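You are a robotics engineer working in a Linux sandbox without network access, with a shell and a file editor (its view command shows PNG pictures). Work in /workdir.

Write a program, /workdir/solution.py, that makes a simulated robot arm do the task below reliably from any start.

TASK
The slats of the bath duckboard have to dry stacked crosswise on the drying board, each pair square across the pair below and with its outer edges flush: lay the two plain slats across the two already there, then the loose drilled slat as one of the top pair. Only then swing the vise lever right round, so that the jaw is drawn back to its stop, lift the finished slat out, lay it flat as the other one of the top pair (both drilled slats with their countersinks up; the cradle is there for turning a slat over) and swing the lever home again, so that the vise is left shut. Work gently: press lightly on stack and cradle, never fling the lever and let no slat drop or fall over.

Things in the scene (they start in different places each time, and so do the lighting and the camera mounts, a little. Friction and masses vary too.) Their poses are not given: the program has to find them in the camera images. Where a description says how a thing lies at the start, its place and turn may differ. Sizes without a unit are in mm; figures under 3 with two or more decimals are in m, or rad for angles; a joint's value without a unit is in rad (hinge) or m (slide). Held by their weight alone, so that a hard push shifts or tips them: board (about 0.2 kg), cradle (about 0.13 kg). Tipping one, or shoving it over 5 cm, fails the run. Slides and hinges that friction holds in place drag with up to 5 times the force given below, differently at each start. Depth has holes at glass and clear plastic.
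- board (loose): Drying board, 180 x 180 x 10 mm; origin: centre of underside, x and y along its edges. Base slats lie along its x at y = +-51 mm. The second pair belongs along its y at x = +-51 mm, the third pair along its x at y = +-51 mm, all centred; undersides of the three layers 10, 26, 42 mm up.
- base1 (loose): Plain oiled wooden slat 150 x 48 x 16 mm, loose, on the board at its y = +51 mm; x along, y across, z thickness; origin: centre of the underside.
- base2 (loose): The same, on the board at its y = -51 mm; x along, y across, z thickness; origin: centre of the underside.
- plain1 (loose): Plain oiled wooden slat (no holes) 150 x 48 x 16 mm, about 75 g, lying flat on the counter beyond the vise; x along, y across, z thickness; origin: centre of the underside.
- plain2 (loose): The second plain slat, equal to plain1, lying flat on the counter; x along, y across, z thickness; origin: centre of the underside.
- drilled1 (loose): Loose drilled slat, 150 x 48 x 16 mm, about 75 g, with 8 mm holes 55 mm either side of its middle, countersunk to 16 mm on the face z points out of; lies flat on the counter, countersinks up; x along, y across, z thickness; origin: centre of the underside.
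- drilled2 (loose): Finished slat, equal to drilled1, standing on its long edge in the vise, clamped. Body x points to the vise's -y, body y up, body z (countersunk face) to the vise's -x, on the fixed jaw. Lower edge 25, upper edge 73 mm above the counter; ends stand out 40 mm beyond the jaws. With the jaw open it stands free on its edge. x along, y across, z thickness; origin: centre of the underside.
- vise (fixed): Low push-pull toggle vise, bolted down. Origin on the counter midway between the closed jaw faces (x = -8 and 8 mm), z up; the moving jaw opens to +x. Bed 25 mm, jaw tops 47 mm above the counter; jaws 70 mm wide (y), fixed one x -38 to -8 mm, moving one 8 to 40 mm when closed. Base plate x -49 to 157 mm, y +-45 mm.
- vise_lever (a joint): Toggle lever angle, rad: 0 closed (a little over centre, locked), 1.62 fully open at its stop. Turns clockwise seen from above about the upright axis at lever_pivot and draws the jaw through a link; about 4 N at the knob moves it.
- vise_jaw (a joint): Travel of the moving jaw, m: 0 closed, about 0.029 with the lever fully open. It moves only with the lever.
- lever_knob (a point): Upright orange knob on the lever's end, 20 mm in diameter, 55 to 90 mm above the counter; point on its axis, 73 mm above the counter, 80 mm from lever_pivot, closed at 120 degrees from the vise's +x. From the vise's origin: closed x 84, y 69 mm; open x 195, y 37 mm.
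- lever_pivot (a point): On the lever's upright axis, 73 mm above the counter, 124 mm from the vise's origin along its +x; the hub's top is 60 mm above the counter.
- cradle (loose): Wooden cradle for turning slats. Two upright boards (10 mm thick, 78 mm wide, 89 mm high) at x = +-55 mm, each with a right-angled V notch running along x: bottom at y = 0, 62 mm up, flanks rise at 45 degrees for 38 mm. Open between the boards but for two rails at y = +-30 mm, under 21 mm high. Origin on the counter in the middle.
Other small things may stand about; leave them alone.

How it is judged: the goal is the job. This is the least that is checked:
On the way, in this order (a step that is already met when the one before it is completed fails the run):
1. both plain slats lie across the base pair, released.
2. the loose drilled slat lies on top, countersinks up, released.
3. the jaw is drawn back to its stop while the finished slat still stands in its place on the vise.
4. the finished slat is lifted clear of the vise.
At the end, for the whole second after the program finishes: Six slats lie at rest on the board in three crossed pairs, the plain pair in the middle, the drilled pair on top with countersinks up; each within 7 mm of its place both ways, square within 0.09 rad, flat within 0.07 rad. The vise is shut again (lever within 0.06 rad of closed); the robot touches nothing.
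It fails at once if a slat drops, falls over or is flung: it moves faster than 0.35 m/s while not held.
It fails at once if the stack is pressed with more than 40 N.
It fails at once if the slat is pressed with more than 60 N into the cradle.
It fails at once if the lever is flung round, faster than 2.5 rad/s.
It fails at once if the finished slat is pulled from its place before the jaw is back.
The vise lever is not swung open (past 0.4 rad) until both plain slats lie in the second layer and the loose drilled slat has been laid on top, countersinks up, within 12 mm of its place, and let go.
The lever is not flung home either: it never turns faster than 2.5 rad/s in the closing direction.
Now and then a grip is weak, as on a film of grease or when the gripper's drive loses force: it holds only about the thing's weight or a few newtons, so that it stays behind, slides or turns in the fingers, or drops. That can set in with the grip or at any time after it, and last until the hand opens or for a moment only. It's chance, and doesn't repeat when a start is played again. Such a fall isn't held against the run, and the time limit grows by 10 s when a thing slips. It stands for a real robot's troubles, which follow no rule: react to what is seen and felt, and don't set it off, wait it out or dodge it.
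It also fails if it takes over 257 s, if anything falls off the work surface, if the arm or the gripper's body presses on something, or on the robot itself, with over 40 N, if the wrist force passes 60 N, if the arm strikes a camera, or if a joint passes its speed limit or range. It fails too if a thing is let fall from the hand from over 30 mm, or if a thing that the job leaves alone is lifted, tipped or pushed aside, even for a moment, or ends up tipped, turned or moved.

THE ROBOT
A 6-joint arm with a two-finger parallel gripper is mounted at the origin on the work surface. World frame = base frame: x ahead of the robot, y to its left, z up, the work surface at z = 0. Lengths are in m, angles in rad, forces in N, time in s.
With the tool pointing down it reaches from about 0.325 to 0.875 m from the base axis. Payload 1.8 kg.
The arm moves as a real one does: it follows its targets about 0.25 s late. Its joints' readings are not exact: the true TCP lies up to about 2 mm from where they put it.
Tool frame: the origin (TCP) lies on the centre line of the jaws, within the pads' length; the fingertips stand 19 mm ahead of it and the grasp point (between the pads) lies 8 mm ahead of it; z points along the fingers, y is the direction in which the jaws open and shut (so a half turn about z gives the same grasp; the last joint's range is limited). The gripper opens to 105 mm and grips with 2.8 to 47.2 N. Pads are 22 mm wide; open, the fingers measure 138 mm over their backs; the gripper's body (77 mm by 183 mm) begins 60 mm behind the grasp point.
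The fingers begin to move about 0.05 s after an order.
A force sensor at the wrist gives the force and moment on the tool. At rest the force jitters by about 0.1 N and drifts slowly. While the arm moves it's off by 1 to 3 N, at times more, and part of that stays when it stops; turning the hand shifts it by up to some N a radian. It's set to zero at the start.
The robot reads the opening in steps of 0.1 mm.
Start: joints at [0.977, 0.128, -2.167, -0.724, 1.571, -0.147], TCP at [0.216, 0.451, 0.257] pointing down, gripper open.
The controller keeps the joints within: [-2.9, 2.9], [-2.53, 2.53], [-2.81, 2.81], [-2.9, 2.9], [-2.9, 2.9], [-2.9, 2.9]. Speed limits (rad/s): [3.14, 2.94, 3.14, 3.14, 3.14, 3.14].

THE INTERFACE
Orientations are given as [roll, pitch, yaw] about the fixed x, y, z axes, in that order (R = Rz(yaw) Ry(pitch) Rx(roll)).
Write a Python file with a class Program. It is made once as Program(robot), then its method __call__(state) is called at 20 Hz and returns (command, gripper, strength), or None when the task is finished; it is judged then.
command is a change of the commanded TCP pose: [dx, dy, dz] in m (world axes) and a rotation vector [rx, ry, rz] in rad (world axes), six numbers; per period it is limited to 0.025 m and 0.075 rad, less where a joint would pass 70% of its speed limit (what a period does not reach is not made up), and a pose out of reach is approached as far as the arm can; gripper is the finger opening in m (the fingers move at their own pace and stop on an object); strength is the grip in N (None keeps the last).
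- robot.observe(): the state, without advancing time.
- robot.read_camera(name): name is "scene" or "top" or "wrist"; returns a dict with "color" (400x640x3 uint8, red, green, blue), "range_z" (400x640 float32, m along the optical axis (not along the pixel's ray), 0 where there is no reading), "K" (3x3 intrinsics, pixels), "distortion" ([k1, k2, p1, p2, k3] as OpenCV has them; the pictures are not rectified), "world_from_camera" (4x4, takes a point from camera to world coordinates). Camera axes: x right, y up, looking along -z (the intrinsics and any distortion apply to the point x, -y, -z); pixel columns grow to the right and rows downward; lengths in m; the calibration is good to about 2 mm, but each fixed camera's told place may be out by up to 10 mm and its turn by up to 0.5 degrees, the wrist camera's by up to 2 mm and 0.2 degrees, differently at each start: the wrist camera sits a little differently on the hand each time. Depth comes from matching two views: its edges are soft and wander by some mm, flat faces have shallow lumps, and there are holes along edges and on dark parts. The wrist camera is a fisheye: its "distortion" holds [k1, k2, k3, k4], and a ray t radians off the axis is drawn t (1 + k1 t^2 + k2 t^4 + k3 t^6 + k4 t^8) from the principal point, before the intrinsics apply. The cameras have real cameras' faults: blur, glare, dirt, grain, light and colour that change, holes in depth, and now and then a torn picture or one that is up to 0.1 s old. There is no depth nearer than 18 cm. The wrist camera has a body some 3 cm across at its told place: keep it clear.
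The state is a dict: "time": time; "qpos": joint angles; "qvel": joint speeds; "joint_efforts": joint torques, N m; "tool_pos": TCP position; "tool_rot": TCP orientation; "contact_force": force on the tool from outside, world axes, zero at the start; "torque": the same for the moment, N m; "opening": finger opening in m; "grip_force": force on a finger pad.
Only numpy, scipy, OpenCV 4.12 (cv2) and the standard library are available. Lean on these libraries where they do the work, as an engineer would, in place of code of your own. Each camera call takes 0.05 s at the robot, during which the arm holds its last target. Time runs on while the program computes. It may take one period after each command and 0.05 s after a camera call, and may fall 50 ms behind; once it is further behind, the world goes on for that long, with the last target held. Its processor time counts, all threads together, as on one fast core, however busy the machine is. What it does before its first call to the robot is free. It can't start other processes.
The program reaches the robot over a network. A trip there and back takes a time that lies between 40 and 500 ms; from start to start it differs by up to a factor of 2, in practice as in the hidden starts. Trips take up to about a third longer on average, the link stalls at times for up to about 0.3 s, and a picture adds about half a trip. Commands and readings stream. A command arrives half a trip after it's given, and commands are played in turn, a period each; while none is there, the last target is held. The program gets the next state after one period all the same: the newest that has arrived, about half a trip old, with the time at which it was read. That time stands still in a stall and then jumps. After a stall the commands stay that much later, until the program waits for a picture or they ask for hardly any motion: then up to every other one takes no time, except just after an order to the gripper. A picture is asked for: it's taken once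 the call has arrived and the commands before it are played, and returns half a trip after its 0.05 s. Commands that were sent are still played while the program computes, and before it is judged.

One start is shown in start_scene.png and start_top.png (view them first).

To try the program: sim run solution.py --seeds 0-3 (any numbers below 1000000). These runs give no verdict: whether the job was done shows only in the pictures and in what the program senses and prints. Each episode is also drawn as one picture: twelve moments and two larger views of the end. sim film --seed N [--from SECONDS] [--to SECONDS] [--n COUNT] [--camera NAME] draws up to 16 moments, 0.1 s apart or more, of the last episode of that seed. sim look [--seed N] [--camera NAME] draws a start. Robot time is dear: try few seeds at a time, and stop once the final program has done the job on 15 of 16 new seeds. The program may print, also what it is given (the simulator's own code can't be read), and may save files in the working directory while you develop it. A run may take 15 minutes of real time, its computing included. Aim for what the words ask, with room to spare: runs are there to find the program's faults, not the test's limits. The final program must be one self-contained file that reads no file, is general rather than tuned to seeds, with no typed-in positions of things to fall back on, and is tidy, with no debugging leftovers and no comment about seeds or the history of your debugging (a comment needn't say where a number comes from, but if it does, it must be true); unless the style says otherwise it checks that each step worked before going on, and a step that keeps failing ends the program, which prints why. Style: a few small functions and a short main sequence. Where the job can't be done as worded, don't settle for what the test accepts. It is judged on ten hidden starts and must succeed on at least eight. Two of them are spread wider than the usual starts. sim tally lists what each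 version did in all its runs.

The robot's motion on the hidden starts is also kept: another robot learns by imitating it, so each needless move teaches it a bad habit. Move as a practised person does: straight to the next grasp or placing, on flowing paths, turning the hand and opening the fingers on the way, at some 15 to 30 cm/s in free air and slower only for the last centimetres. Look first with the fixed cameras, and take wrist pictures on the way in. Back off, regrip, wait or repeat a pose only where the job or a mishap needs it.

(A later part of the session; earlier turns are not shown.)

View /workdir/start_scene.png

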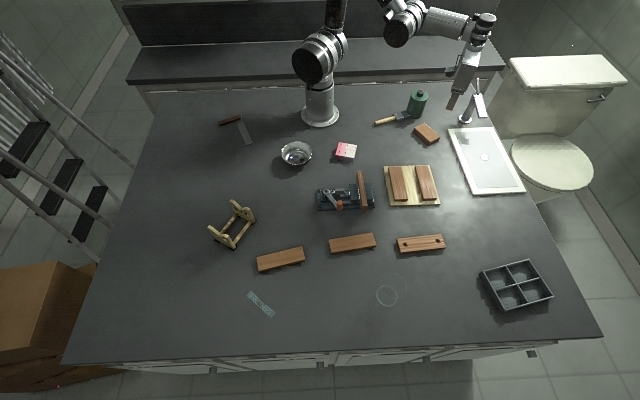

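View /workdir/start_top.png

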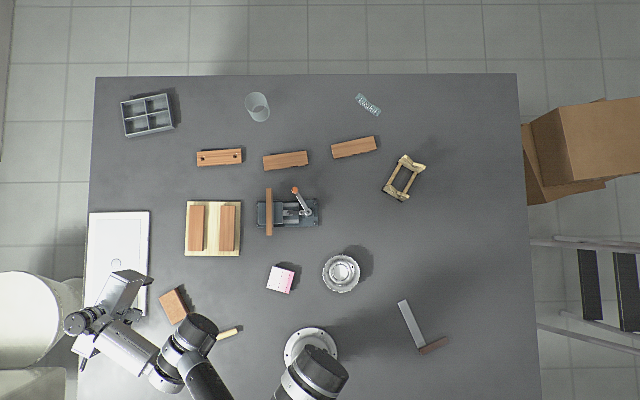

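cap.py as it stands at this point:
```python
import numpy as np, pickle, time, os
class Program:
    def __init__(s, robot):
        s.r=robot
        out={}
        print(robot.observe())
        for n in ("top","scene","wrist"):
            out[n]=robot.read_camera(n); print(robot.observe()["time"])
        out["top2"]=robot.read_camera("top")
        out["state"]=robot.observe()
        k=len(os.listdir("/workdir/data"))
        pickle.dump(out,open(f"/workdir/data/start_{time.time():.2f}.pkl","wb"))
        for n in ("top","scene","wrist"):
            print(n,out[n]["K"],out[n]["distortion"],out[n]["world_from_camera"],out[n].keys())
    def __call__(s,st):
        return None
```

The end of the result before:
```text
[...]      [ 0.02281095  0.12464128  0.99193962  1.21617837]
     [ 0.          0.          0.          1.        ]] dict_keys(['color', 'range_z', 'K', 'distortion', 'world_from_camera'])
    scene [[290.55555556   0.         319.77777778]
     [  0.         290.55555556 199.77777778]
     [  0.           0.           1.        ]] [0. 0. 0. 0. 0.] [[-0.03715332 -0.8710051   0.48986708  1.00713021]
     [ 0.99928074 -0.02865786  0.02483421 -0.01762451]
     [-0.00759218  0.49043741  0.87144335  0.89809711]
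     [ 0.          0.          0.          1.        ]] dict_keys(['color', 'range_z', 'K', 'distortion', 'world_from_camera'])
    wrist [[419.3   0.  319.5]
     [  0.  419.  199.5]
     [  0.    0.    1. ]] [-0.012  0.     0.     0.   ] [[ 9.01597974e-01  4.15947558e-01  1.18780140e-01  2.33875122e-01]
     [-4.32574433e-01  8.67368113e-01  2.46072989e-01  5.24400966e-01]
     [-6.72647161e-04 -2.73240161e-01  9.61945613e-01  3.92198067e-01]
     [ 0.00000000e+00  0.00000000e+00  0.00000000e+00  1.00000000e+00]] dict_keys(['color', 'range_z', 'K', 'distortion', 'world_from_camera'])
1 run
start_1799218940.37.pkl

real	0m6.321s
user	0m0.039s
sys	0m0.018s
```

```bash
cd /workdir; sed -i 's/print(robot.observe())$/pass/; s/print(n,out.*/pass/' cap.py; time sim run cap.py --seeds 2-17 | grep -v peaks| tr '\n' ' '; i=1; for f in $(ls data/start_1*.*.pkl); do mv $f data/s$i.pkl; i=$((i+1)); done; ls data
cat > viz.py <<'E'
import numpy as np, cv2, pickle
def cloud(p,fish=False):
    K=p['K'];D=np.array(p['distortion'],float)
    u,v=np.meshgrid(np.arange(640.),np.arange(400.))
    px=np.stack([u,v],-1).reshape(-1,1,2)
    n=(cv2.fisheye.undistortPoints(px,K,D) if fish else cv2.undistortPoints(px,K,D)).reshape(400,640,2)
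    z=p['range_z']
    c=np.stack([n[...,0]*z,-n[...,1]*z,-z],-1)
    T=p['world_from_camera']
    return c@T[:3,:3].T+T[:3,3]
def hm(p,fish=False,lo=-.02,hi=.1):
    P=cloud(p,fish);h=cv2.applyColorMap(np.clip((P[...,2]-lo)/(hi-lo)*255,0,255).astype(np.uint8),cv2.COLORMAP_TURBO)
    h[p['range_z']==0]=0
    return h
E
python3 -c "
from viz import *
d=pickle.load(open('data/s6.pkl','rb'))
r=[]
for n,sl in (('top',np.s_[120:290,130:470]),('scene',np.s_[130:300,150:490])):
    r.append(np.vstack([cv2.resize(a[sl],None,fx=2.6,fy=2.6,interpolation=cv2.INTER_CUBIC) for a in (d[n]['color'][...,::-1],hm(d[n]))]))
cv2.imwrite('m.png',np.hstack(r))
cv2.imwrite('m2.png',np.hstack([d['wrist']['color'][...,::-1],hm(d['wrist'],True)]))
"
```

View /workdir/m.png

View /workdir/m2.png

```text
seed 2: ran (1.85 s)   printed:     0.1083     0.25     0.3833 seed 3: ran (1.87 s)   printed:     0.1167     0.2667     0.4 seed 4: ran (1.84 s)   printed:     0.1083     0.25     0.3833 seed 5: ran (1.76 s)   printed:     0.1     0.2083     0.325 seed 6: ran (1.76 s)   printed:     0.1     0.2083     0.325 seed 7: ran (1.74 s)   printed:     0.0917     0.2083     0.3167 seed 8: ran (1.74 s)   printed:     0.0917     0.2083     0.3167 seed 9: ran (1.74 s)   printed:     0.0917     0.2083     0.3167 seed 10: ran (1.82 s)   printed:     0.1083     0.2417     0.3667 seed 11: ran (1.85 s)   printed:     0.1083     0.25     0.3833 seed 12: ran (1.77 s)   printed:     0.0917     0.2167     0.3333 seed 13: ran (1.83 s)   printed:     0.1083     0.2417     0.375 seed 14: ran (1.83 s)   printed:     0.1083     0.2417     0.375 seed 15: ran (1.82 s)   printed:     0.1083     0.2333     0.3583 seed 16: ran (1.83 s)   printed:     0.1083     0.2417     0.375 seed 17: ran (1.75 s)   printed:     0.0917     0.2083     0.3167 16 run s1.pkl
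s10.pkl
s11.pkl
s12.pkl
s13.pkl
s14.pkl
s15.pkl
s16.pkl
s2.pkl
s3.pkl
s4.pkl
s5.pkl
s6.pkl
s7.pkl
s8.pkl
s9.pkl

real	0m35.550s
user	0m0.059s
sys	0m0.021s
```

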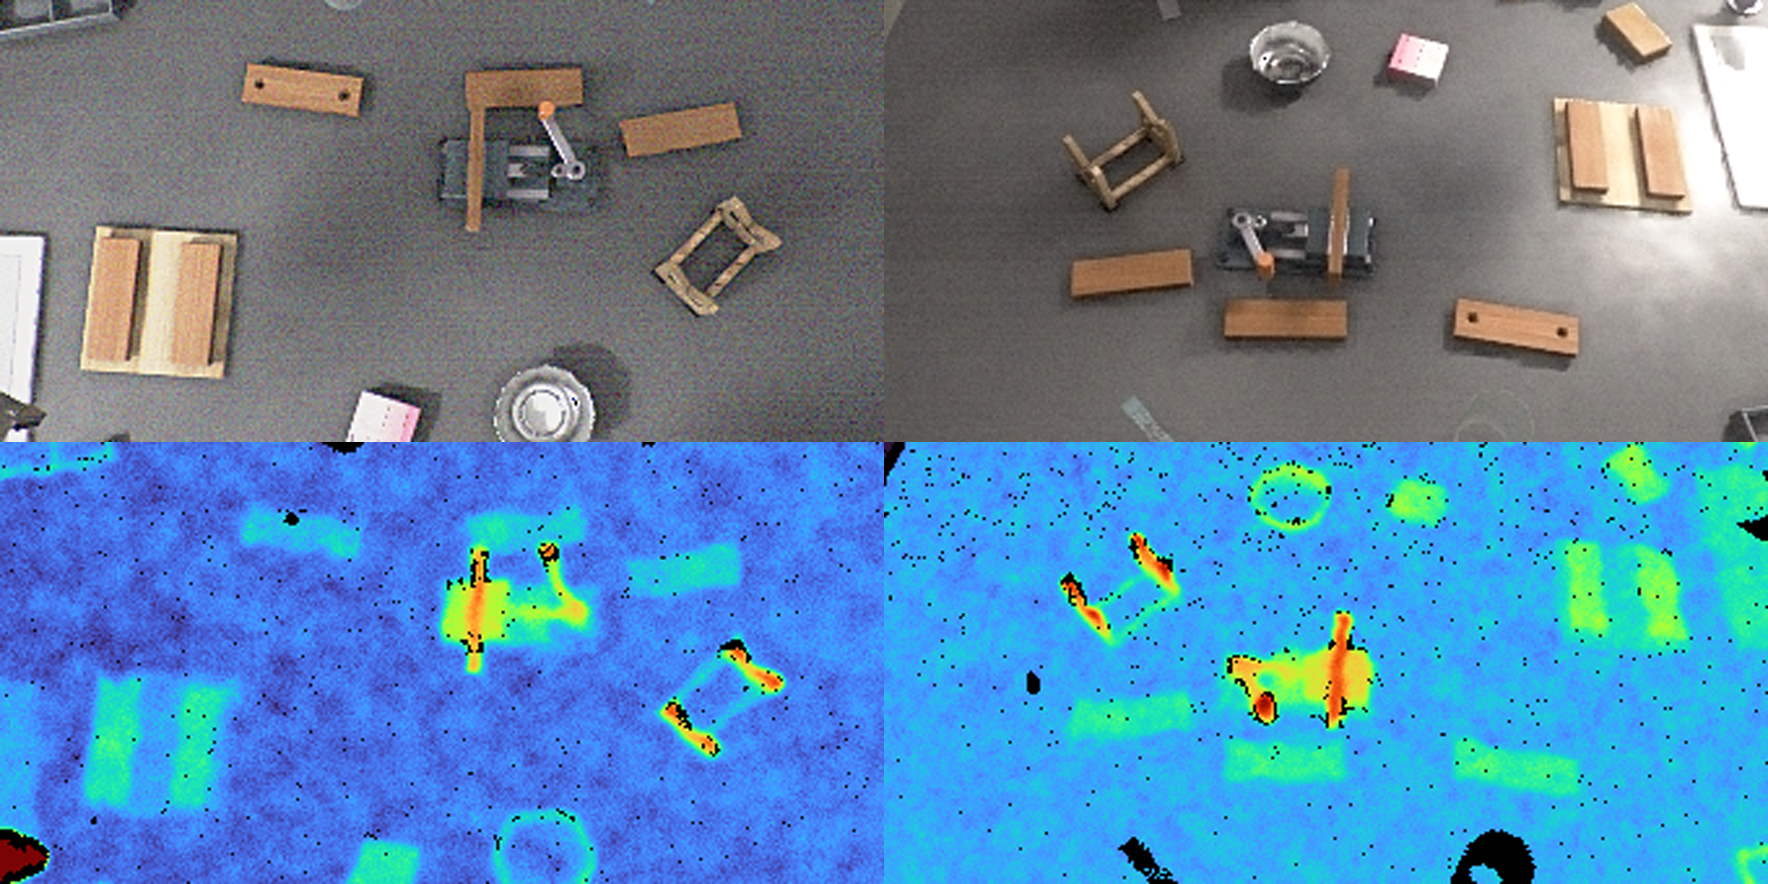

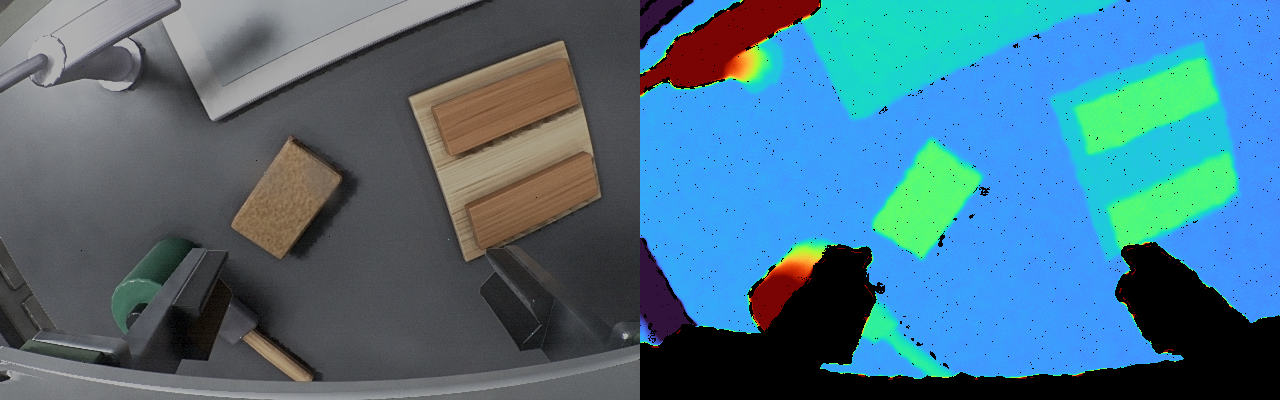

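```bash
cd /workdir; ls data; cat > t1.py <<'E'
from viz import *
rows=[]
for i in range(1,17):
    d=pickle.load(open(f'data/s{i}.pkl','rb'))
    c=d['top']['color'][110:300,150:470]
    f=cv2.GaussianBlur(c.astype(np.float32),(0,0),.8)+8
    w=np.log(f[...,0]/f[...,2]); w-=np.median(w)
    rows.append(np.vstack([c[...,::-1],cv2.applyColorMap(np.clip((w+.2)/1.4*255,0,255).astype(np.uint8),cv2.COLORMAP_TURBO)]))
cv2.imwrite('m.png',np.vstack([np.hstack(rows[i:i+4]) for i in (0,4,8,12)]))
E
python3 t1.py
```

View /workdir/m.png

```text
s1.pkl
s10.pkl
s11.pkl
s12.pkl
s13.pkl
s14.pkl
s15.pkl
s16.pkl
s2.pkl
s3.pkl
s4.pkl
s5.pkl
s6.pkl
s7.pkl
s8.pkl
s9.pkl
```

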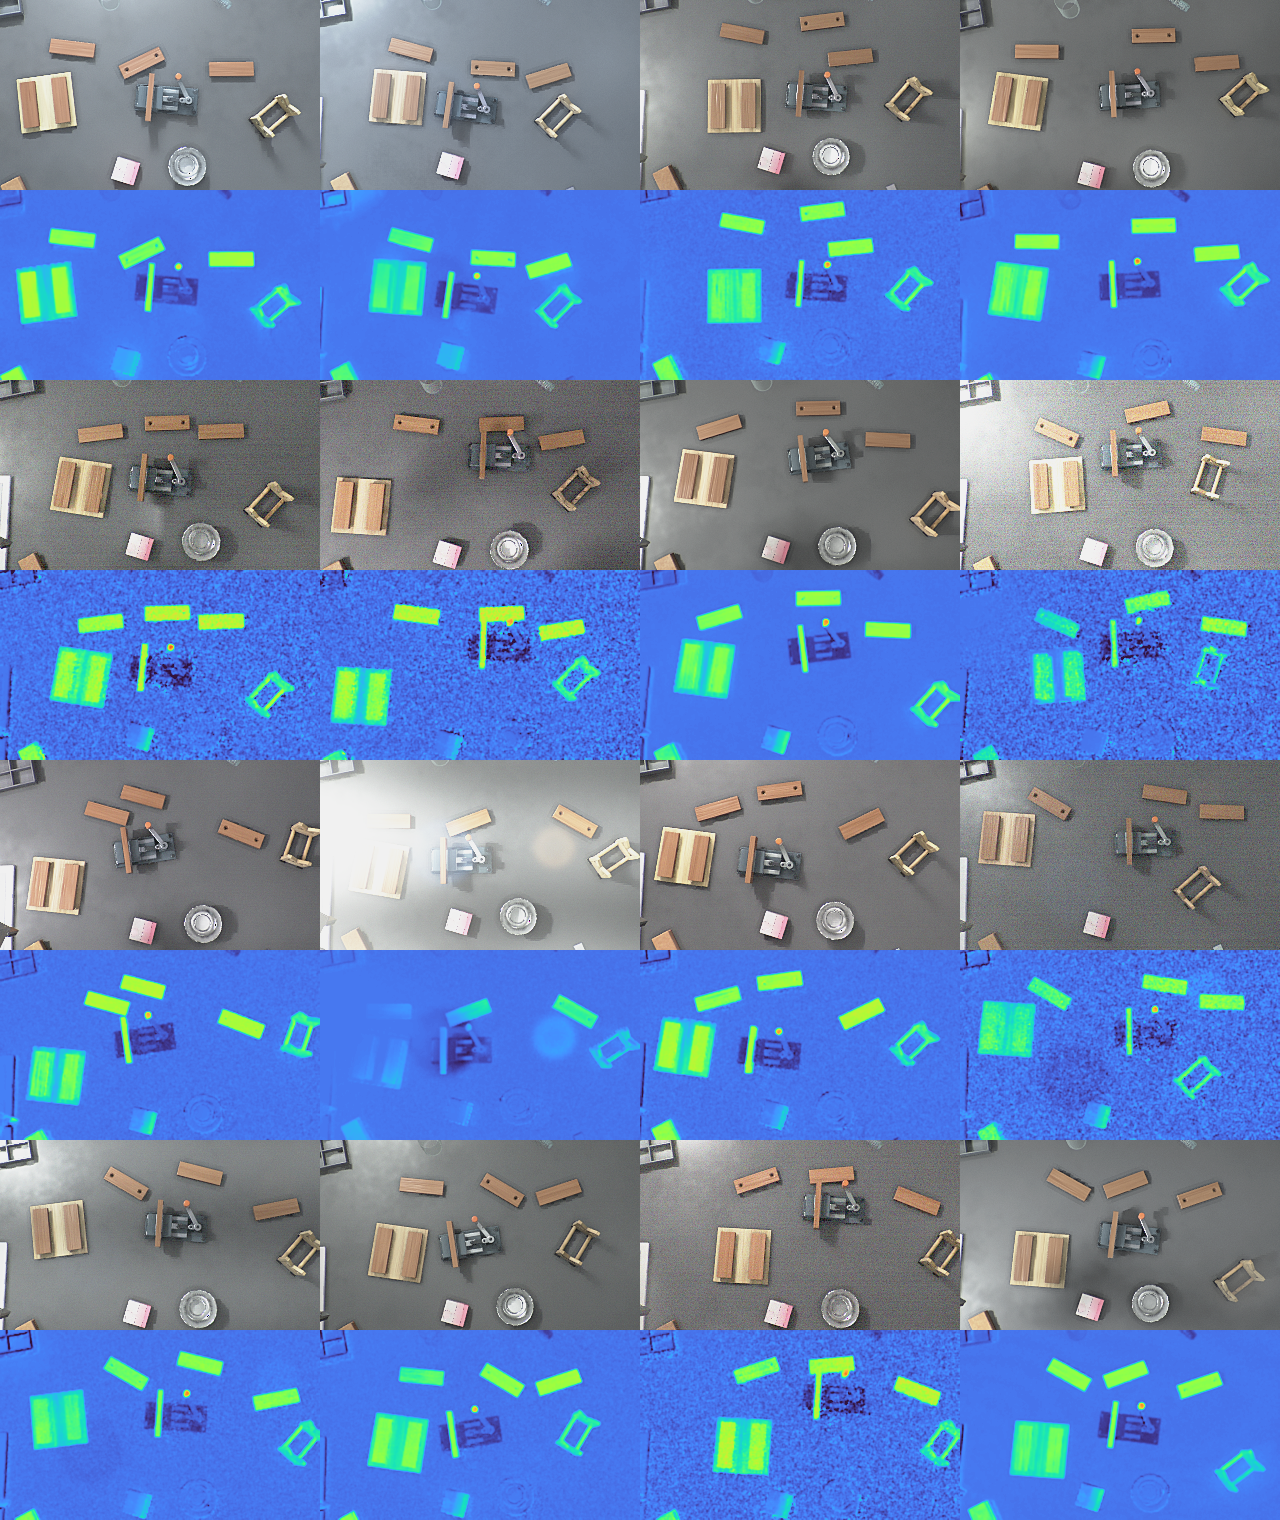

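```bash
cd /workdir; python3 -c "
from viz import *
r=[]
for i in (10,8):
  d=pickle.load(open(f'data/s{i}.pkl','rb'))
  for f in (lambda n:d[n]['color'][...,::-1],lambda n:hm(d[n],n=='wrist')):
    r.append(np.hstack([f(n) for n in ('top','scene','wrist')]))
cv2.imwrite('m.png',np.vstack(r))
"
```

View /workdir/m.png

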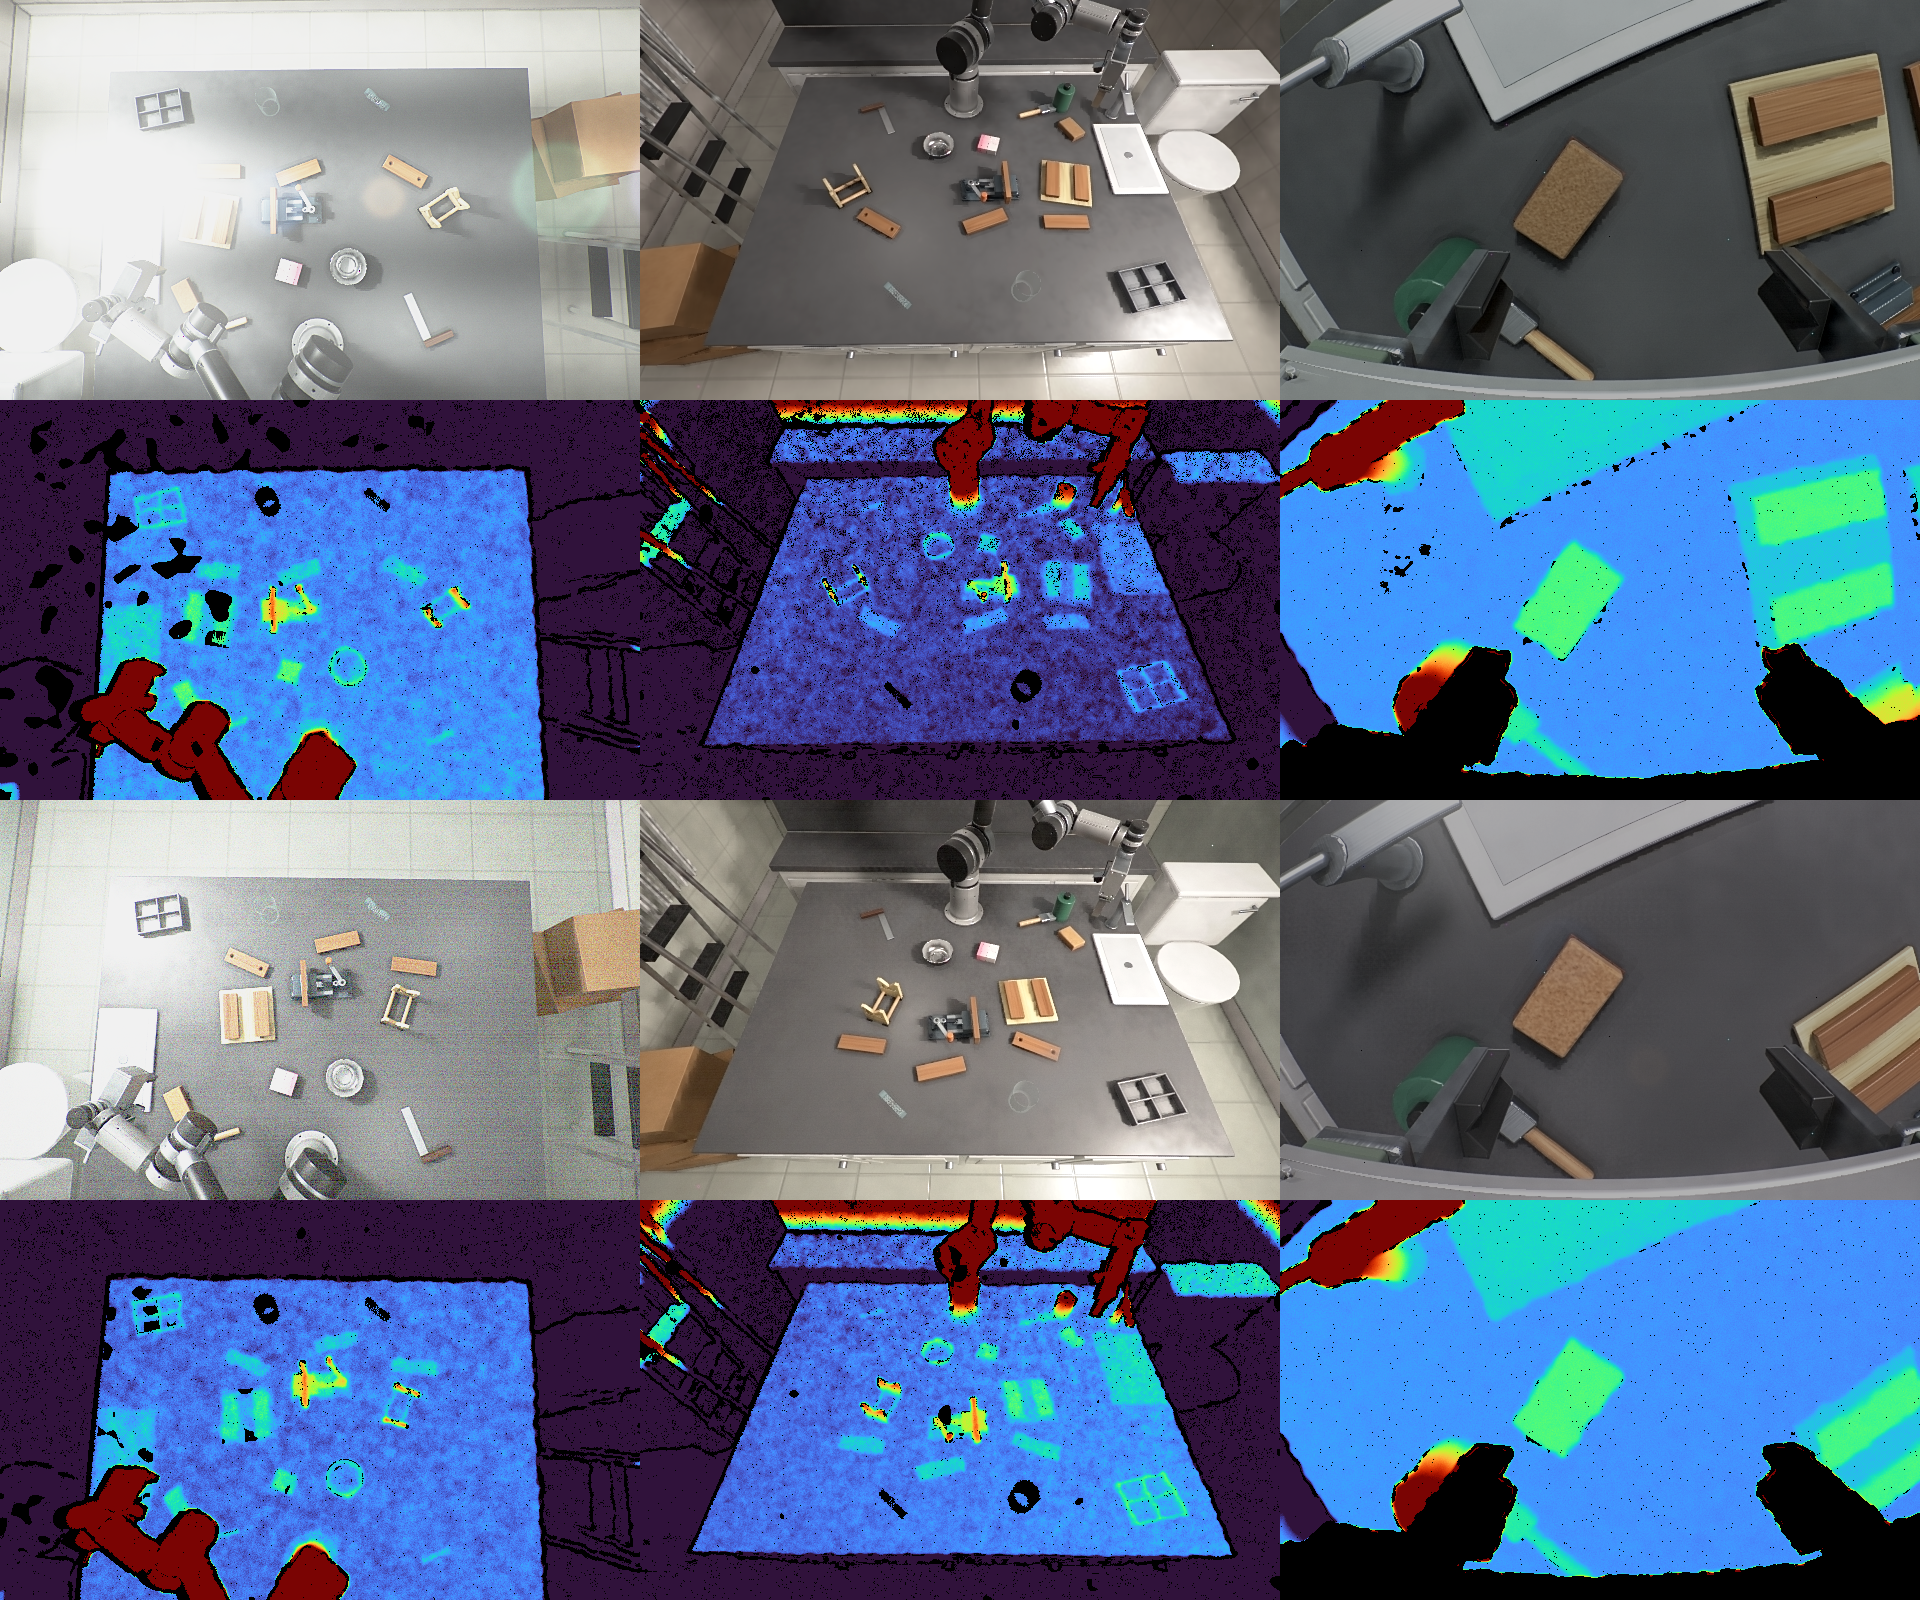

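```bash
cd /workdir; cat > per.py <<'E'
import cv2
import numpy as np
from scipy.spatial.transform import Rotation

cv2.setNumThreads(1)

def pose(xyz=(0, 0, 0), roll=0.0, pitch=0.0, yaw=0.0):
    T = np.eye(4)
    T[:3, :3] = Rotation.from_euler("xyz", [roll, pitch, yaw]).as_matrix()
    T[:3, 3] = xyz
    return T

def apply(T, points):
    return np.asarray(points) @ T[:3, :3].T + T[:3, 3]

def yaw_of(T):
    return np.arctan2(T[1, 0], T[0, 0])

def box(x, y, z, dx, dy, dz, wood=1.0):
    return np.array([x, y, z]) / 1e3, np.array([dx, dy, dz]) / 1e3, wood

SLAT = [box(0, 0, 8, 150, 48, 16)]
BOARD = [box(0, 0, 5, 180, 180, 10, .7)] + [box(0, y, 18, 150, 48, 16) for y in (-51, 51)]
VISE = [box(54, 0, 5, 206, 90, 10, 0), box(60,0,12,130,40,25,0), box(1, 0, 23.5, 78, 70, 47, 0), box(124, 0, 30, 24, 24, 60, 0),
        box(104, 35, 28, 20, 50, 56, 0), box(0, 0, 49, 16, 150, 48), box(84, 69, 72, 20, 20, 35)]
CRADLE = [box(0, y, 10, 110, 10, 20, .7) for y in (-30, 30)] + [
    box(x, y, (62+min(abs(y),27)) / 2, 10, 13, 62+min(abs(y),27), .7) for x in (-55, 55) for y in np.linspace(-32.5,32.5,6)]

RAYS={}
class View:
    def __init__(self, name, shot):
        self.fisheye = name == "wrist"
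        self.K, self.D = np.array(shot["K"], float), np.array(shot["distortion"], float)
        if name not in RAYS:
            pixels = np.mgrid[:400, :640][::-1].reshape(2, -1).T[:, None].astype(float).copy()
            flat = (cv2.fisheye if self.fisheye else cv2).undistortPoints(pixels, self.K, self.D)
            RAYS[name] = np.dstack([flat.reshape(400, 640, 2), np.ones((400, 640))]).astype(np.float32)
        self.depth = shot["range_z"]
        self.T = shot["world_from_camera"] @ np.diag([1., -1, -1, 1])
        local = RAYS[name] * self.depth[..., None]
        self.level(local[::6, ::6][self.depth[::6, ::6] > 0])
        self.cloud = cv2.transform(local, self.T[:3])
        self.color=shot["color"]
        rgb = cv2.GaussianBlur(shot["color"].astype(np.float32), (0, 0), 0.8) + 8
        self.grey = rgb.mean(2)
        warm = np.log(rgb[..., 0] / rgb[..., 2])
        self.warm = warm - np.median(warm[::4, ::4][np.abs(self.cloud[::4, ::4, 2]) < 0.005])

    def level(self, local):
        p = apply(self.T, local)
        p = p[(np.abs(p[:, 2]) < 0.03)&(p[:,0]>0.1)]
        A = np.c_[p[:, :2] - self.T[:2, 3], np.ones(len(p))]
        plane = np.array([0, 0, np.percentile(p[:, 2], 30)])
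        for band in (0.008, 0.005, 0.004, 0.003):
            near = np.abs(p[:, 2] - A @ plane) < band
            plane = np.linalg.lstsq(A[near], p[near, 2], rcond=None)[0]
        self.plane=plane
        self.T[:3, :3] = Rotation.from_rotvec([-plane[1], plane[0], 0]).as_matrix() @ self.T[:3, :3]
        self.T[2, 3] -= plane[2]

    def project(self, points):
        local = apply(np.linalg.inv(self.T), points).reshape(-1, 1, 3)
        zero = np.zeros(3)
        return (cv2.fisheye if self.fisheye else cv2).projectPoints(local, zero, zero, self.K, self.D)[0][:, 0]

    def plan(self, corner, shape, cell):
        ij = np.round((self.cloud[..., :2] - corner) / cell).astype(int)
        z = self.cloud[..., 2]
        ok = (self.depth > 0) & (ij >= 0).all(2) & (ij < shape).all(2) & (z > -0.02) & (z < 0.12)
        index = ij[ok] @ [shape[1], 1]
        layers = [np.bincount(index, w, shape[0] * shape[1]) for w in (z[ok]/.016, np.clip(self.warm[ok]/.5,0,1), None)]
        sums = cv2.GaussianBlur(np.stack(layers, 1).reshape(*shape, 3).astype(np.float32), (0, 0), 0.7)
        seen = np.minimum(sums[..., 2:] / 0.2, 1)
        return sums[..., :2] / np.maximum(sums[..., 2:], 1e-3), seen

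def template(model, yaw, cell):
    reach = max(np.hypot(*(np.abs(c) + s / 2)[:2]) for c, s, _ in model) + 0.012
    n = int(reach / cell) + 1
    xy = np.mgrid[-n:n + 1, -n:n + 1].transpose(1, 2, 0) * cell @ pose(yaw=yaw)[:2, :2]
    image, mask = np.zeros((2 * n + 1, 2 * n + 1, 2), np.float32), np.zeros((2 * n + 1,) * 2, np.float32)
    for centre, size, wood in sorted(model, key=lambda b: b[0][2] + b[1][2] / 2):
        out = (np.abs(xy - centre[:2]) - size[:2] / 2).max(2)
        share = np.clip(0.5 - out / (1.5*cell), 0, 1)[..., None]
        image += share * ([(centre[2] + size[2] / 2) / .016, wood] - image)
        mask[out < 0.012] = 1
    return image, mask

def search(image, seen, corner, cell, model, yaws):
    best = (-np.inf,)
    fields = np.dstack([image * seen, (image ** 2).sum(2,keepdims=True) * seen, seen])
    for yaw in yaws:
        shape, mask = template(model, yaw, cell)
        energy = (shape ** 2).sum(2)
        kernel = np.dstack([2 * shape, -mask, -energy])
        cost=0;
        cost = -sum(cv2.filter2D(np.ascontiguousarray(fields[..., k]), -1, np.ascontiguousarray(kernel[..., k]), borderType=cv2.BORDER_CONSTANT) for k in range(4))
        have = cv2.filter2D(seen, -1, energy, borderType=cv2.BORDER_CONSTANT)
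        score = (have - cost) / (0.8*have + 0.2 * energy.sum())
        _, top, _, (j, i) = cv2.minMaxLoc(score)
        if top > best[0]:
            best = top, pose([*(corner + np.array([i, j]) * cell), 0], yaw=yaw), (i,j)
    return best
E
cat > t2.py <<'E'
from per import *
import pickle,time
rows=[]
for i in range(1,17):
    d=pickle.load(open(f'data/s{i}.pkl','rb'))
    t=time.process_time()
    V=[View(n,d[n]) for n in ('top','scene')]
    corner=np.array([.2,-.65]);cell=.005;shape=(140,260)
    (a,sa),(b,sb)=[v.plan(corner,shape,cell) for v in V]
    r=cv2.matchTemplate(np.clip(a*sa,0,2),np.clip(b*sb,0,2)[8:-8,8:-8],cv2.TM_CCOEFF_NORMED)
    dj,di=np.array(cv2.minMaxLoc(r)[3])-8
    b,sb=[np.roll(x,(di,dj),(0,1)) for x in (b,sb)]
    im=np.dstack([(a*sa+b*sb)[...,0]/np.maximum(sa+sb,1e-3)[...,0],np.maximum(a*sa,b*sb)[...,1]]);seen=np.maximum(sa,sb)
    vis=d['top']['color'][...,::-1].copy();vis=cv2.resize(vis,None,fx=1.5,fy=1.5)
    out=[]
    for m,span in ((VISE,360),(BOARD,180),(CRADLE,180),(SLAT,180),(SLAT,180),(SLAT,180),(SLAT,180)):
        s,T,ij=search(im,seen,corner,cell,m,np.radians(np.arange(0,span,6)))
        out.append(f"{s:.2f}({T[0,3]:.2f},{T[1,3]:.2f},{np.degrees(yaw_of(T)):.0f})")
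        g=apply(np.linalg.inv(T),np.dstack([np.mgrid[:shape[0],:shape[1]].transpose(1,2,0)*cell+corner,np.zeros(shape)]))
        for c,sz,_ in m:
            im[(np.abs(g-c)-sz/2)[...,:2].max(2)<.004]=0
            p=V[0].project(apply(T,c+sz/2*np.array([[1,1,1],[1,-1,1],[-1,-1,1],[-1,1,1]])))
            cv2.polylines(vis,[np.int32((p+.5)*1.5)],True,(0,255,0) if len(out)<7 else (0,0,255))
    print(i,di,dj,*out,f"{time.process_time()-t:.2f}s",V[0].plane.round(4),View('wrist',d['wrist']).plane.round(4))
    rows.append(vis[165:450,225:735])
cv2.imwrite('m.png',np.vstack([np.hstack(rows[i:i+4]) for i in (0,4,8,12)]))
E
OMP_NUM_THREADS=1 OPENBLAS_NUM_THREADS=1 python3 t2.py
```

View /workdir/m.png

```text
1 -1 1 0.86(0.48,0.03,-96) 0.97(0.46,0.37,12) 0.63(0.42,-0.39,126) 0.90(0.59,0.05,120) 0.88(0.64,0.29,84) 0.87(0.58,-0.25,90) 0.48(0.44,0.61,84) 5.16s [-0.0018  0.007  -0.0011] [-0.0055  0.0011  0.0027]
2 0 0 0.86(0.44,0.10,-96) 0.96(0.48,0.28,174) 0.54(0.41,-0.26,138) 0.89(0.57,-0.05,84) 0.88(0.64,0.23,72) 0.86(0.55,-0.24,108) 0.57(0.45,0.61,96) 4.98s [-0.001   0.0008 -0.0012] [-0.0042  0.0014  0.0009]
3 2 -1 0.86(0.47,0.00,-96) 0.96(0.43,0.22,0) 0.56(0.46,-0.36,138) 0.92(0.68,0.20,78) 0.91(0.72,-0.07,96) 0.90(0.60,-0.17,96) 0.45(0.79,0.63,6) 3.60s [-0.0027 -0.0056  0.0018] [-0.0062  0.001   0.0017]
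4 1 0 0.87(0.50,0.02,-90) 0.96(0.49,0.34,174) 0.57(0.49,-0.42,132) 0.92(0.71,-0.12,90) 0.92(0.66,0.28,90) 0.89(0.60,-0.34,90) 0.40(0.40,0.56,6) 4.37s [-0.0025  0.0024 -0.0113] [-0.0057  0.0006 -0.0014]
5 3 -1 0.85(0.47,0.08,-96) 0.96(0.44,0.29,174) 0.58(0.38,-0.32,138) 0.91(0.62,0.23,96) 0.88(0.62,-0.17,90) 0.88(0.66,0.01,90) 0.42(0.79,0.62,12) 4.20s [0.0005 0.0023 0.0114] [-0.003   0.0008  0.0013]
6 0 1 0.86(0.56,-0.01,-90) 0.96(0.39,0.38,0) 0.59(0.46,-0.32,132) 0.90(0.67,0.21,84) 0.86(0.62,-0.28,102) 0.83(0.67,-0.07,96) 0.41(0.22,0.60,96) 4.78s [ 0.001  -0.0039 -0.0029] [-0.0055  0.0008  0.0043]
7 -1 -1 0.87(0.53,0.02,-84) 0.97(0.46,0.34,174) 0.56(0.36,-0.42,138) 0.94(0.64,0.31,108) 0.92(0.71,-0.03,90) 0.92(0.60,-0.27,90) 0.41(0.20,0.08,162) 5.09s [ 0.0065 -0.0009 -0.0001] [-0.0031 -0.0001  0.0014]
8 4 2 0.85(0.57,0.05,-90) 0.96(0.47,0.23,6) 0.55(0.50,-0.27,162) 0.91(0.73,-0.07,102) 0.90(0.65,0.24,66) 0.89(0.64,-0.33,84) 0.40(0.83,0.51,12) 4.69s [-0.     -0.0016 -0.0028] [-0.0028  0.0025  0.003 ]
9 1 -2 0.84(0.51,0.14,-84) 0.96(0.40,0.38,174) 0.47(0.51,-0.44,156) 0.89(0.70,0.08,72) 0.88(0.55,-0.25,66) 0.87(0.65,0.20,72) 0.42(0.22,0.08,162) 5.24s [-0.0046  0.0069  0.0002] [-0.0056  0.002   0.0004]
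10 1 1 0.86(0.44,0.15,-90) 0.96(0.41,0.37,168) 0.57(0.45,-0.43,126) 0.87(0.57,0.34,90) 0.87(0.57,0.06,108) 0.86(0.57,-0.30,60) 0.40(0.39,0.63,174) 5.22s [-0.0044  0.0006  0.001 ] [-0.0022 -0.0003  0.003 ]
11 0 0 0.86(0.45,0.18,-96) 0.96(0.46,0.40,174) 0.59(0.47,-0.36,138) 0.93(0.69,0.09,96) 0.90(0.62,0.30,108) 0.88(0.57,-0.19,120) 0.39(0.79,0.63,12) 4.86s [ 0.0035  0.0051 -0.0049] [-0.0059  0.0018  0.0026]
12 2 0 0.86(0.51,-0.01,-90) 0.96(0.54,0.40,174) 0.63(0.36,-0.23,126) 0.91(0.68,-0.14,78) 0.90(0.66,0.26,60) 0.90(0.61,-0.33,84) 0.42(0.79,0.63,6) 4.85s [0.0075 0.0037 0.0003] [-0.002   0.0026  0.0018]
13 2 2 0.85(0.53,0.04,-96) 0.96(0.52,0.37,6) 0.62(0.44,-0.43,138) 0.91(0.67,0.15,60) 0.91(0.71,-0.10,78) 0.88(0.59,-0.36,102) 0.40(0.40,0.58,174) 5.09s [-0.0005 -0.0007 -0.001 ] [-0.0054  0.0024  0.0007]
14 4 0 0.85(0.47,0.09,-84) 0.96(0.46,0.29,168) 0.56(0.47,-0.32,144) 0.91(0.68,0.20,84) 0.91(0.66,-0.07,60) 0.89(0.65,-0.27,108) 0.41(0.20,0.49,108) 4.99s [-0.0052  0.003  -0.0031] [-0.007  -0.0006  0.0027]
15 0 -1 0.84(0.58,-0.04,-96) 0.97(0.43,0.22,174) 0.56(0.43,-0.44,144) 0.93(0.68,0.18,108) 0.90(0.60,-0.36,66) 0.80(0.70,-0.08,102) 0.45(0.24,-0.15,6) 5.20s [-0.0013 -0.0055 -0.0017] [-0.0039  0.0002  0.0012]
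16 -1 0 0.88(0.48,0.03,-96) 0.96(0.39,0.27,0) 0.64(0.34,-0.39,132) 0.93(0.65,-0.01,114) 0.92(0.65,0.18,66) 0.91(0.62,-0.27,108) 0.43(0.39,0.63,0) 5.06s [-0.0046  0.0029  0.0006] [-0.0027  0.0006  0.0038]
```

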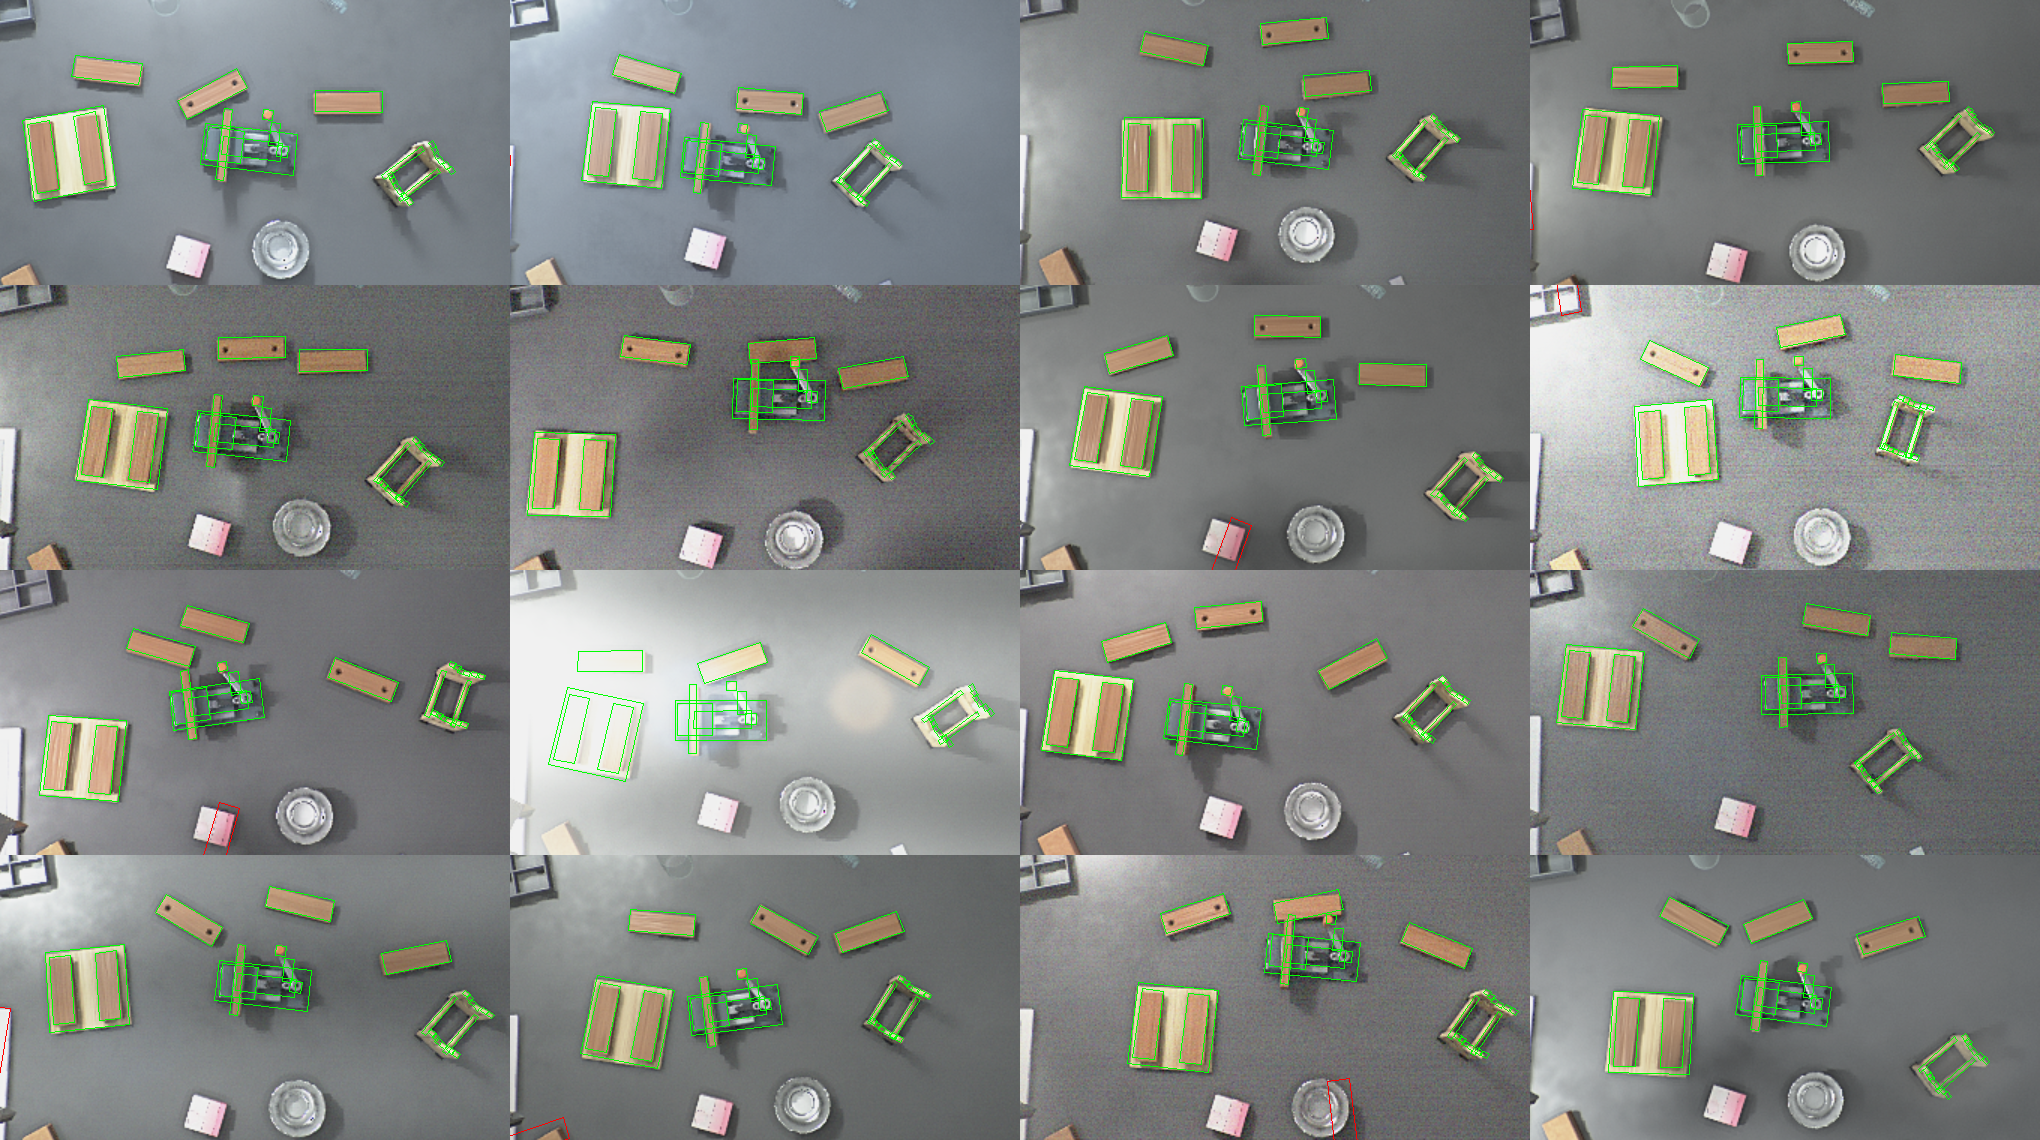

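```bash
cd /workdir; cp per.py tour.py; cat >> tour.py <<'E'

import pickle,time,os
class Program:
    def __init__(s,robot):
        s.r=robot; s.log=[]; s.pics=[]; s.gen=s.main()
    def __call__(s,st):
        s.st=st
        out=next(s.gen,None)
        s.log.append((st,s.cmd.copy()))
        if out is None: pickle.dump((s.log,s.pics),open(f"/workdir/data/tour_{s.tag}.pkl","wb"))
        return out
    def send(s,p):
        d=Rotation.from_euler("xyz",p[3:6])*Rotation.from_euler("xyz",s.cmd[3:6]).inv()
        c=np.r_[p[:3]-s.cmd[:3],d.as_rotvec()]; s.cmd=np.array(p)
        return c,float(p[6]),15.
    def move(s,*legs):
        path=[s.cmd]
        for p,v in legs:
            p=np.array(p,float);a=path[-1]
            n=int(np.ceil(max(np.linalg.norm(p[:3]-a[:3])/v,np.linalg.norm(p[3:6]-a[3:6])/1.2,.05)/.05))
            path+=list(np.linspace(a,p,n+1)[1:])
        w=np.hanning(10)[1:-1];w/=w.sum()
        P=np.array([path[0]]*6+path+[path[-1]]*7)
        for i in range(len(P)-7): yield s.send(w@P[i:i+8])
    def wait(s,n):
        for _ in range(n): yield s.send(s.cmd)
    def pic(s,tag,name="wrist"):
        p=s.r.read_camera(name); s.pics.append((tag,name,p,s.r.observe())); return p
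    def main(s):
        s.cmd=np.r_[s.st["tool_pos"],s.st["tool_rot"],.105]; s.cmd[3]%=2*np.pi
        v=View("top",s.pic("top","top"))
        corner=np.array([.2,-.65]);cell=.007;shape=(100,180)
        im,seen=v.plan(corner,shape,cell);found=[]
        for m,span in ((VISE,360),(BOARD,180),(CRADLE,180),(SLAT,180),(SLAT,180),(SLAT,180)):
            sc,T,ij=search(im,seen,corner,cell,m,np.radians(np.arange(0,span,8)))
            found.append(T)
            g=apply(np.linalg.inv(T),np.dstack([np.mgrid[:shape[0],:shape[1]].transpose(1,2,0)*cell+corner,np.zeros(shape)]))
            for c,sz,_ in m: im[(np.abs(g-c)-sz/2)[...,:2].max(2)<.004]=0
        s.pics.append(found)
        vise,board,cradle=found[:3]; slat=max(found[3:],key=lambda T:np.linalg.norm(T[:3,3]-apply(vise,[.06,.04,0])))
        s.tag=f"{vise[0,3]:.3f}_{vise[1,3]:.3f}"; print(s.tag,s.r.observe()["time"])
        near=lambda a,ref:(a-ref+np.pi/2)%np.pi+ref-np.pi/2
        def P(T,xyz,yaw,op): return [*apply(T,xyz),np.pi,0,yaw,op]
        by=near(yaw_of(board),0)
        def look(tag,p):
            yield from s.move((p,.25))
            s.pic(tag+"0")
            yield from s.wait(8)
            s.pic(tag)
        yield from look("board",P(board,[0,0,.17],by+np.pi/2,.105))
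        yield from look("vise",P(vise,[.06,0,.19],near(yaw_of(vise)+np.pi/2,0),.06))
        yield from look("cradle",P(cradle,[0,0,.2],near(yaw_of(cradle),-.5),.105))
        sy=near(yaw_of(slat),np.pi/2)
        yield from look("slat",P(slat,[0,0,.14],sy,.07))
        v=View("wrist",s.pics[-1][2]);c=slat[:2,3]-.1
        im,seen=v.plan(c,(100,100),.002)
        sc,slat,_=search(im,seen,c,.002,SLAT,sy+np.radians(np.arange(-10,11,2)));print(sc)
        sy=near(yaw_of(slat),np.pi/2)
        yield from s.move((P(slat,[0,0,.05],sy,.07),.2),(P(slat,[0,0,.023],sy,.07),.08))
        yield from s.wait(4)
        s.pic("low","scene");s.pic("low")
        s.cmd[6]=0.03
        yield from s.wait(14)
        s.pic("held")
        yield from s.move((P(slat,[0,0,.035],sy,.03),.1))
        yield from s.move((P(slat,[0,0,.027],sy,.03),.03))
        f0=s.st["contact_force"][2]
        for i in range(40):
            if s.st["contact_force"][2]-f0>3: break
            yield s.send(s.cmd-[0,0,.0004,0,0,0,0])
        yield from s.wait(10)
        yield from s.move((P(slat,[0,0,.14],sy,.03),.2))
        s.pic("lifted")
        B=pose(board[:3,3],yaw=by)
        yield from look("place",P(B,[.051,0,.14],by+np.pi/2,.03))
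        yield from s.move((P(B,[.051,0,.06],by+np.pi/2,.03),.2),(P(B,[.051,0,.053],by+np.pi/2,.03),.03))
        f0=s.st["contact_force"][2]
        for i in range(40):
            if s.st["contact_force"][2]-f0>3: break
            yield s.send(s.cmd-[0,0,.0004,0,0,0,0])
        yield from s.wait(6)
        s.cmd[6]=.07
        yield from s.wait(8)
        yield from look("after",P(B,[.051,0,.16],by+np.pi/2,.07))
E
time sim run tour.py --seeds 1,8; ls data pics
```

```text
seed 1: ran (25.35 s, 0.99 s of it while the program computed)
  peaks (forces smoothed over 0.04 s; joint_speed as a share of its limit): {'wrist_N': 16.51, 'joint_speed': 0.29}
  printed:
    0.480_0.022 0.975
    0.962612509727478
seed 8: ran (24.6 s, 0.88 s of it while the program computed)
  peaks (forces smoothed over 0.04 s; joint_speed as a share of its limit): {'wrist_N': 14.77, 'joint_speed': 0.31}
  printed:
    0.487_0.078 0.8667
    0.9483595490455627
seed 1 drawn, picture: /workdir/pics/film_19_1.png
seed 8 drawn, picture: /workdir/pics/film_19_8.png
2 run
data:
s1.pkl
s10.pkl
s11.pkl
s12.pkl
s13.pkl
s14.pkl
s15.pkl
s16.pkl
s2.pkl
s3.pkl
s4.pkl
s5.pkl
s6.pkl
s7.pkl
s8.pkl
s9.pkl
tour_0.480_0.022.pkl
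tour_0.487_0.078.pkl

pics:
film_19_1.png
film_19_8.png
look_1.png
look_2.png
look_3.png
look_4.png
look_5.png
look_6.png
look_7.png

real	0m48.039s
user	0m0.045s
sys	0m0.023s
```

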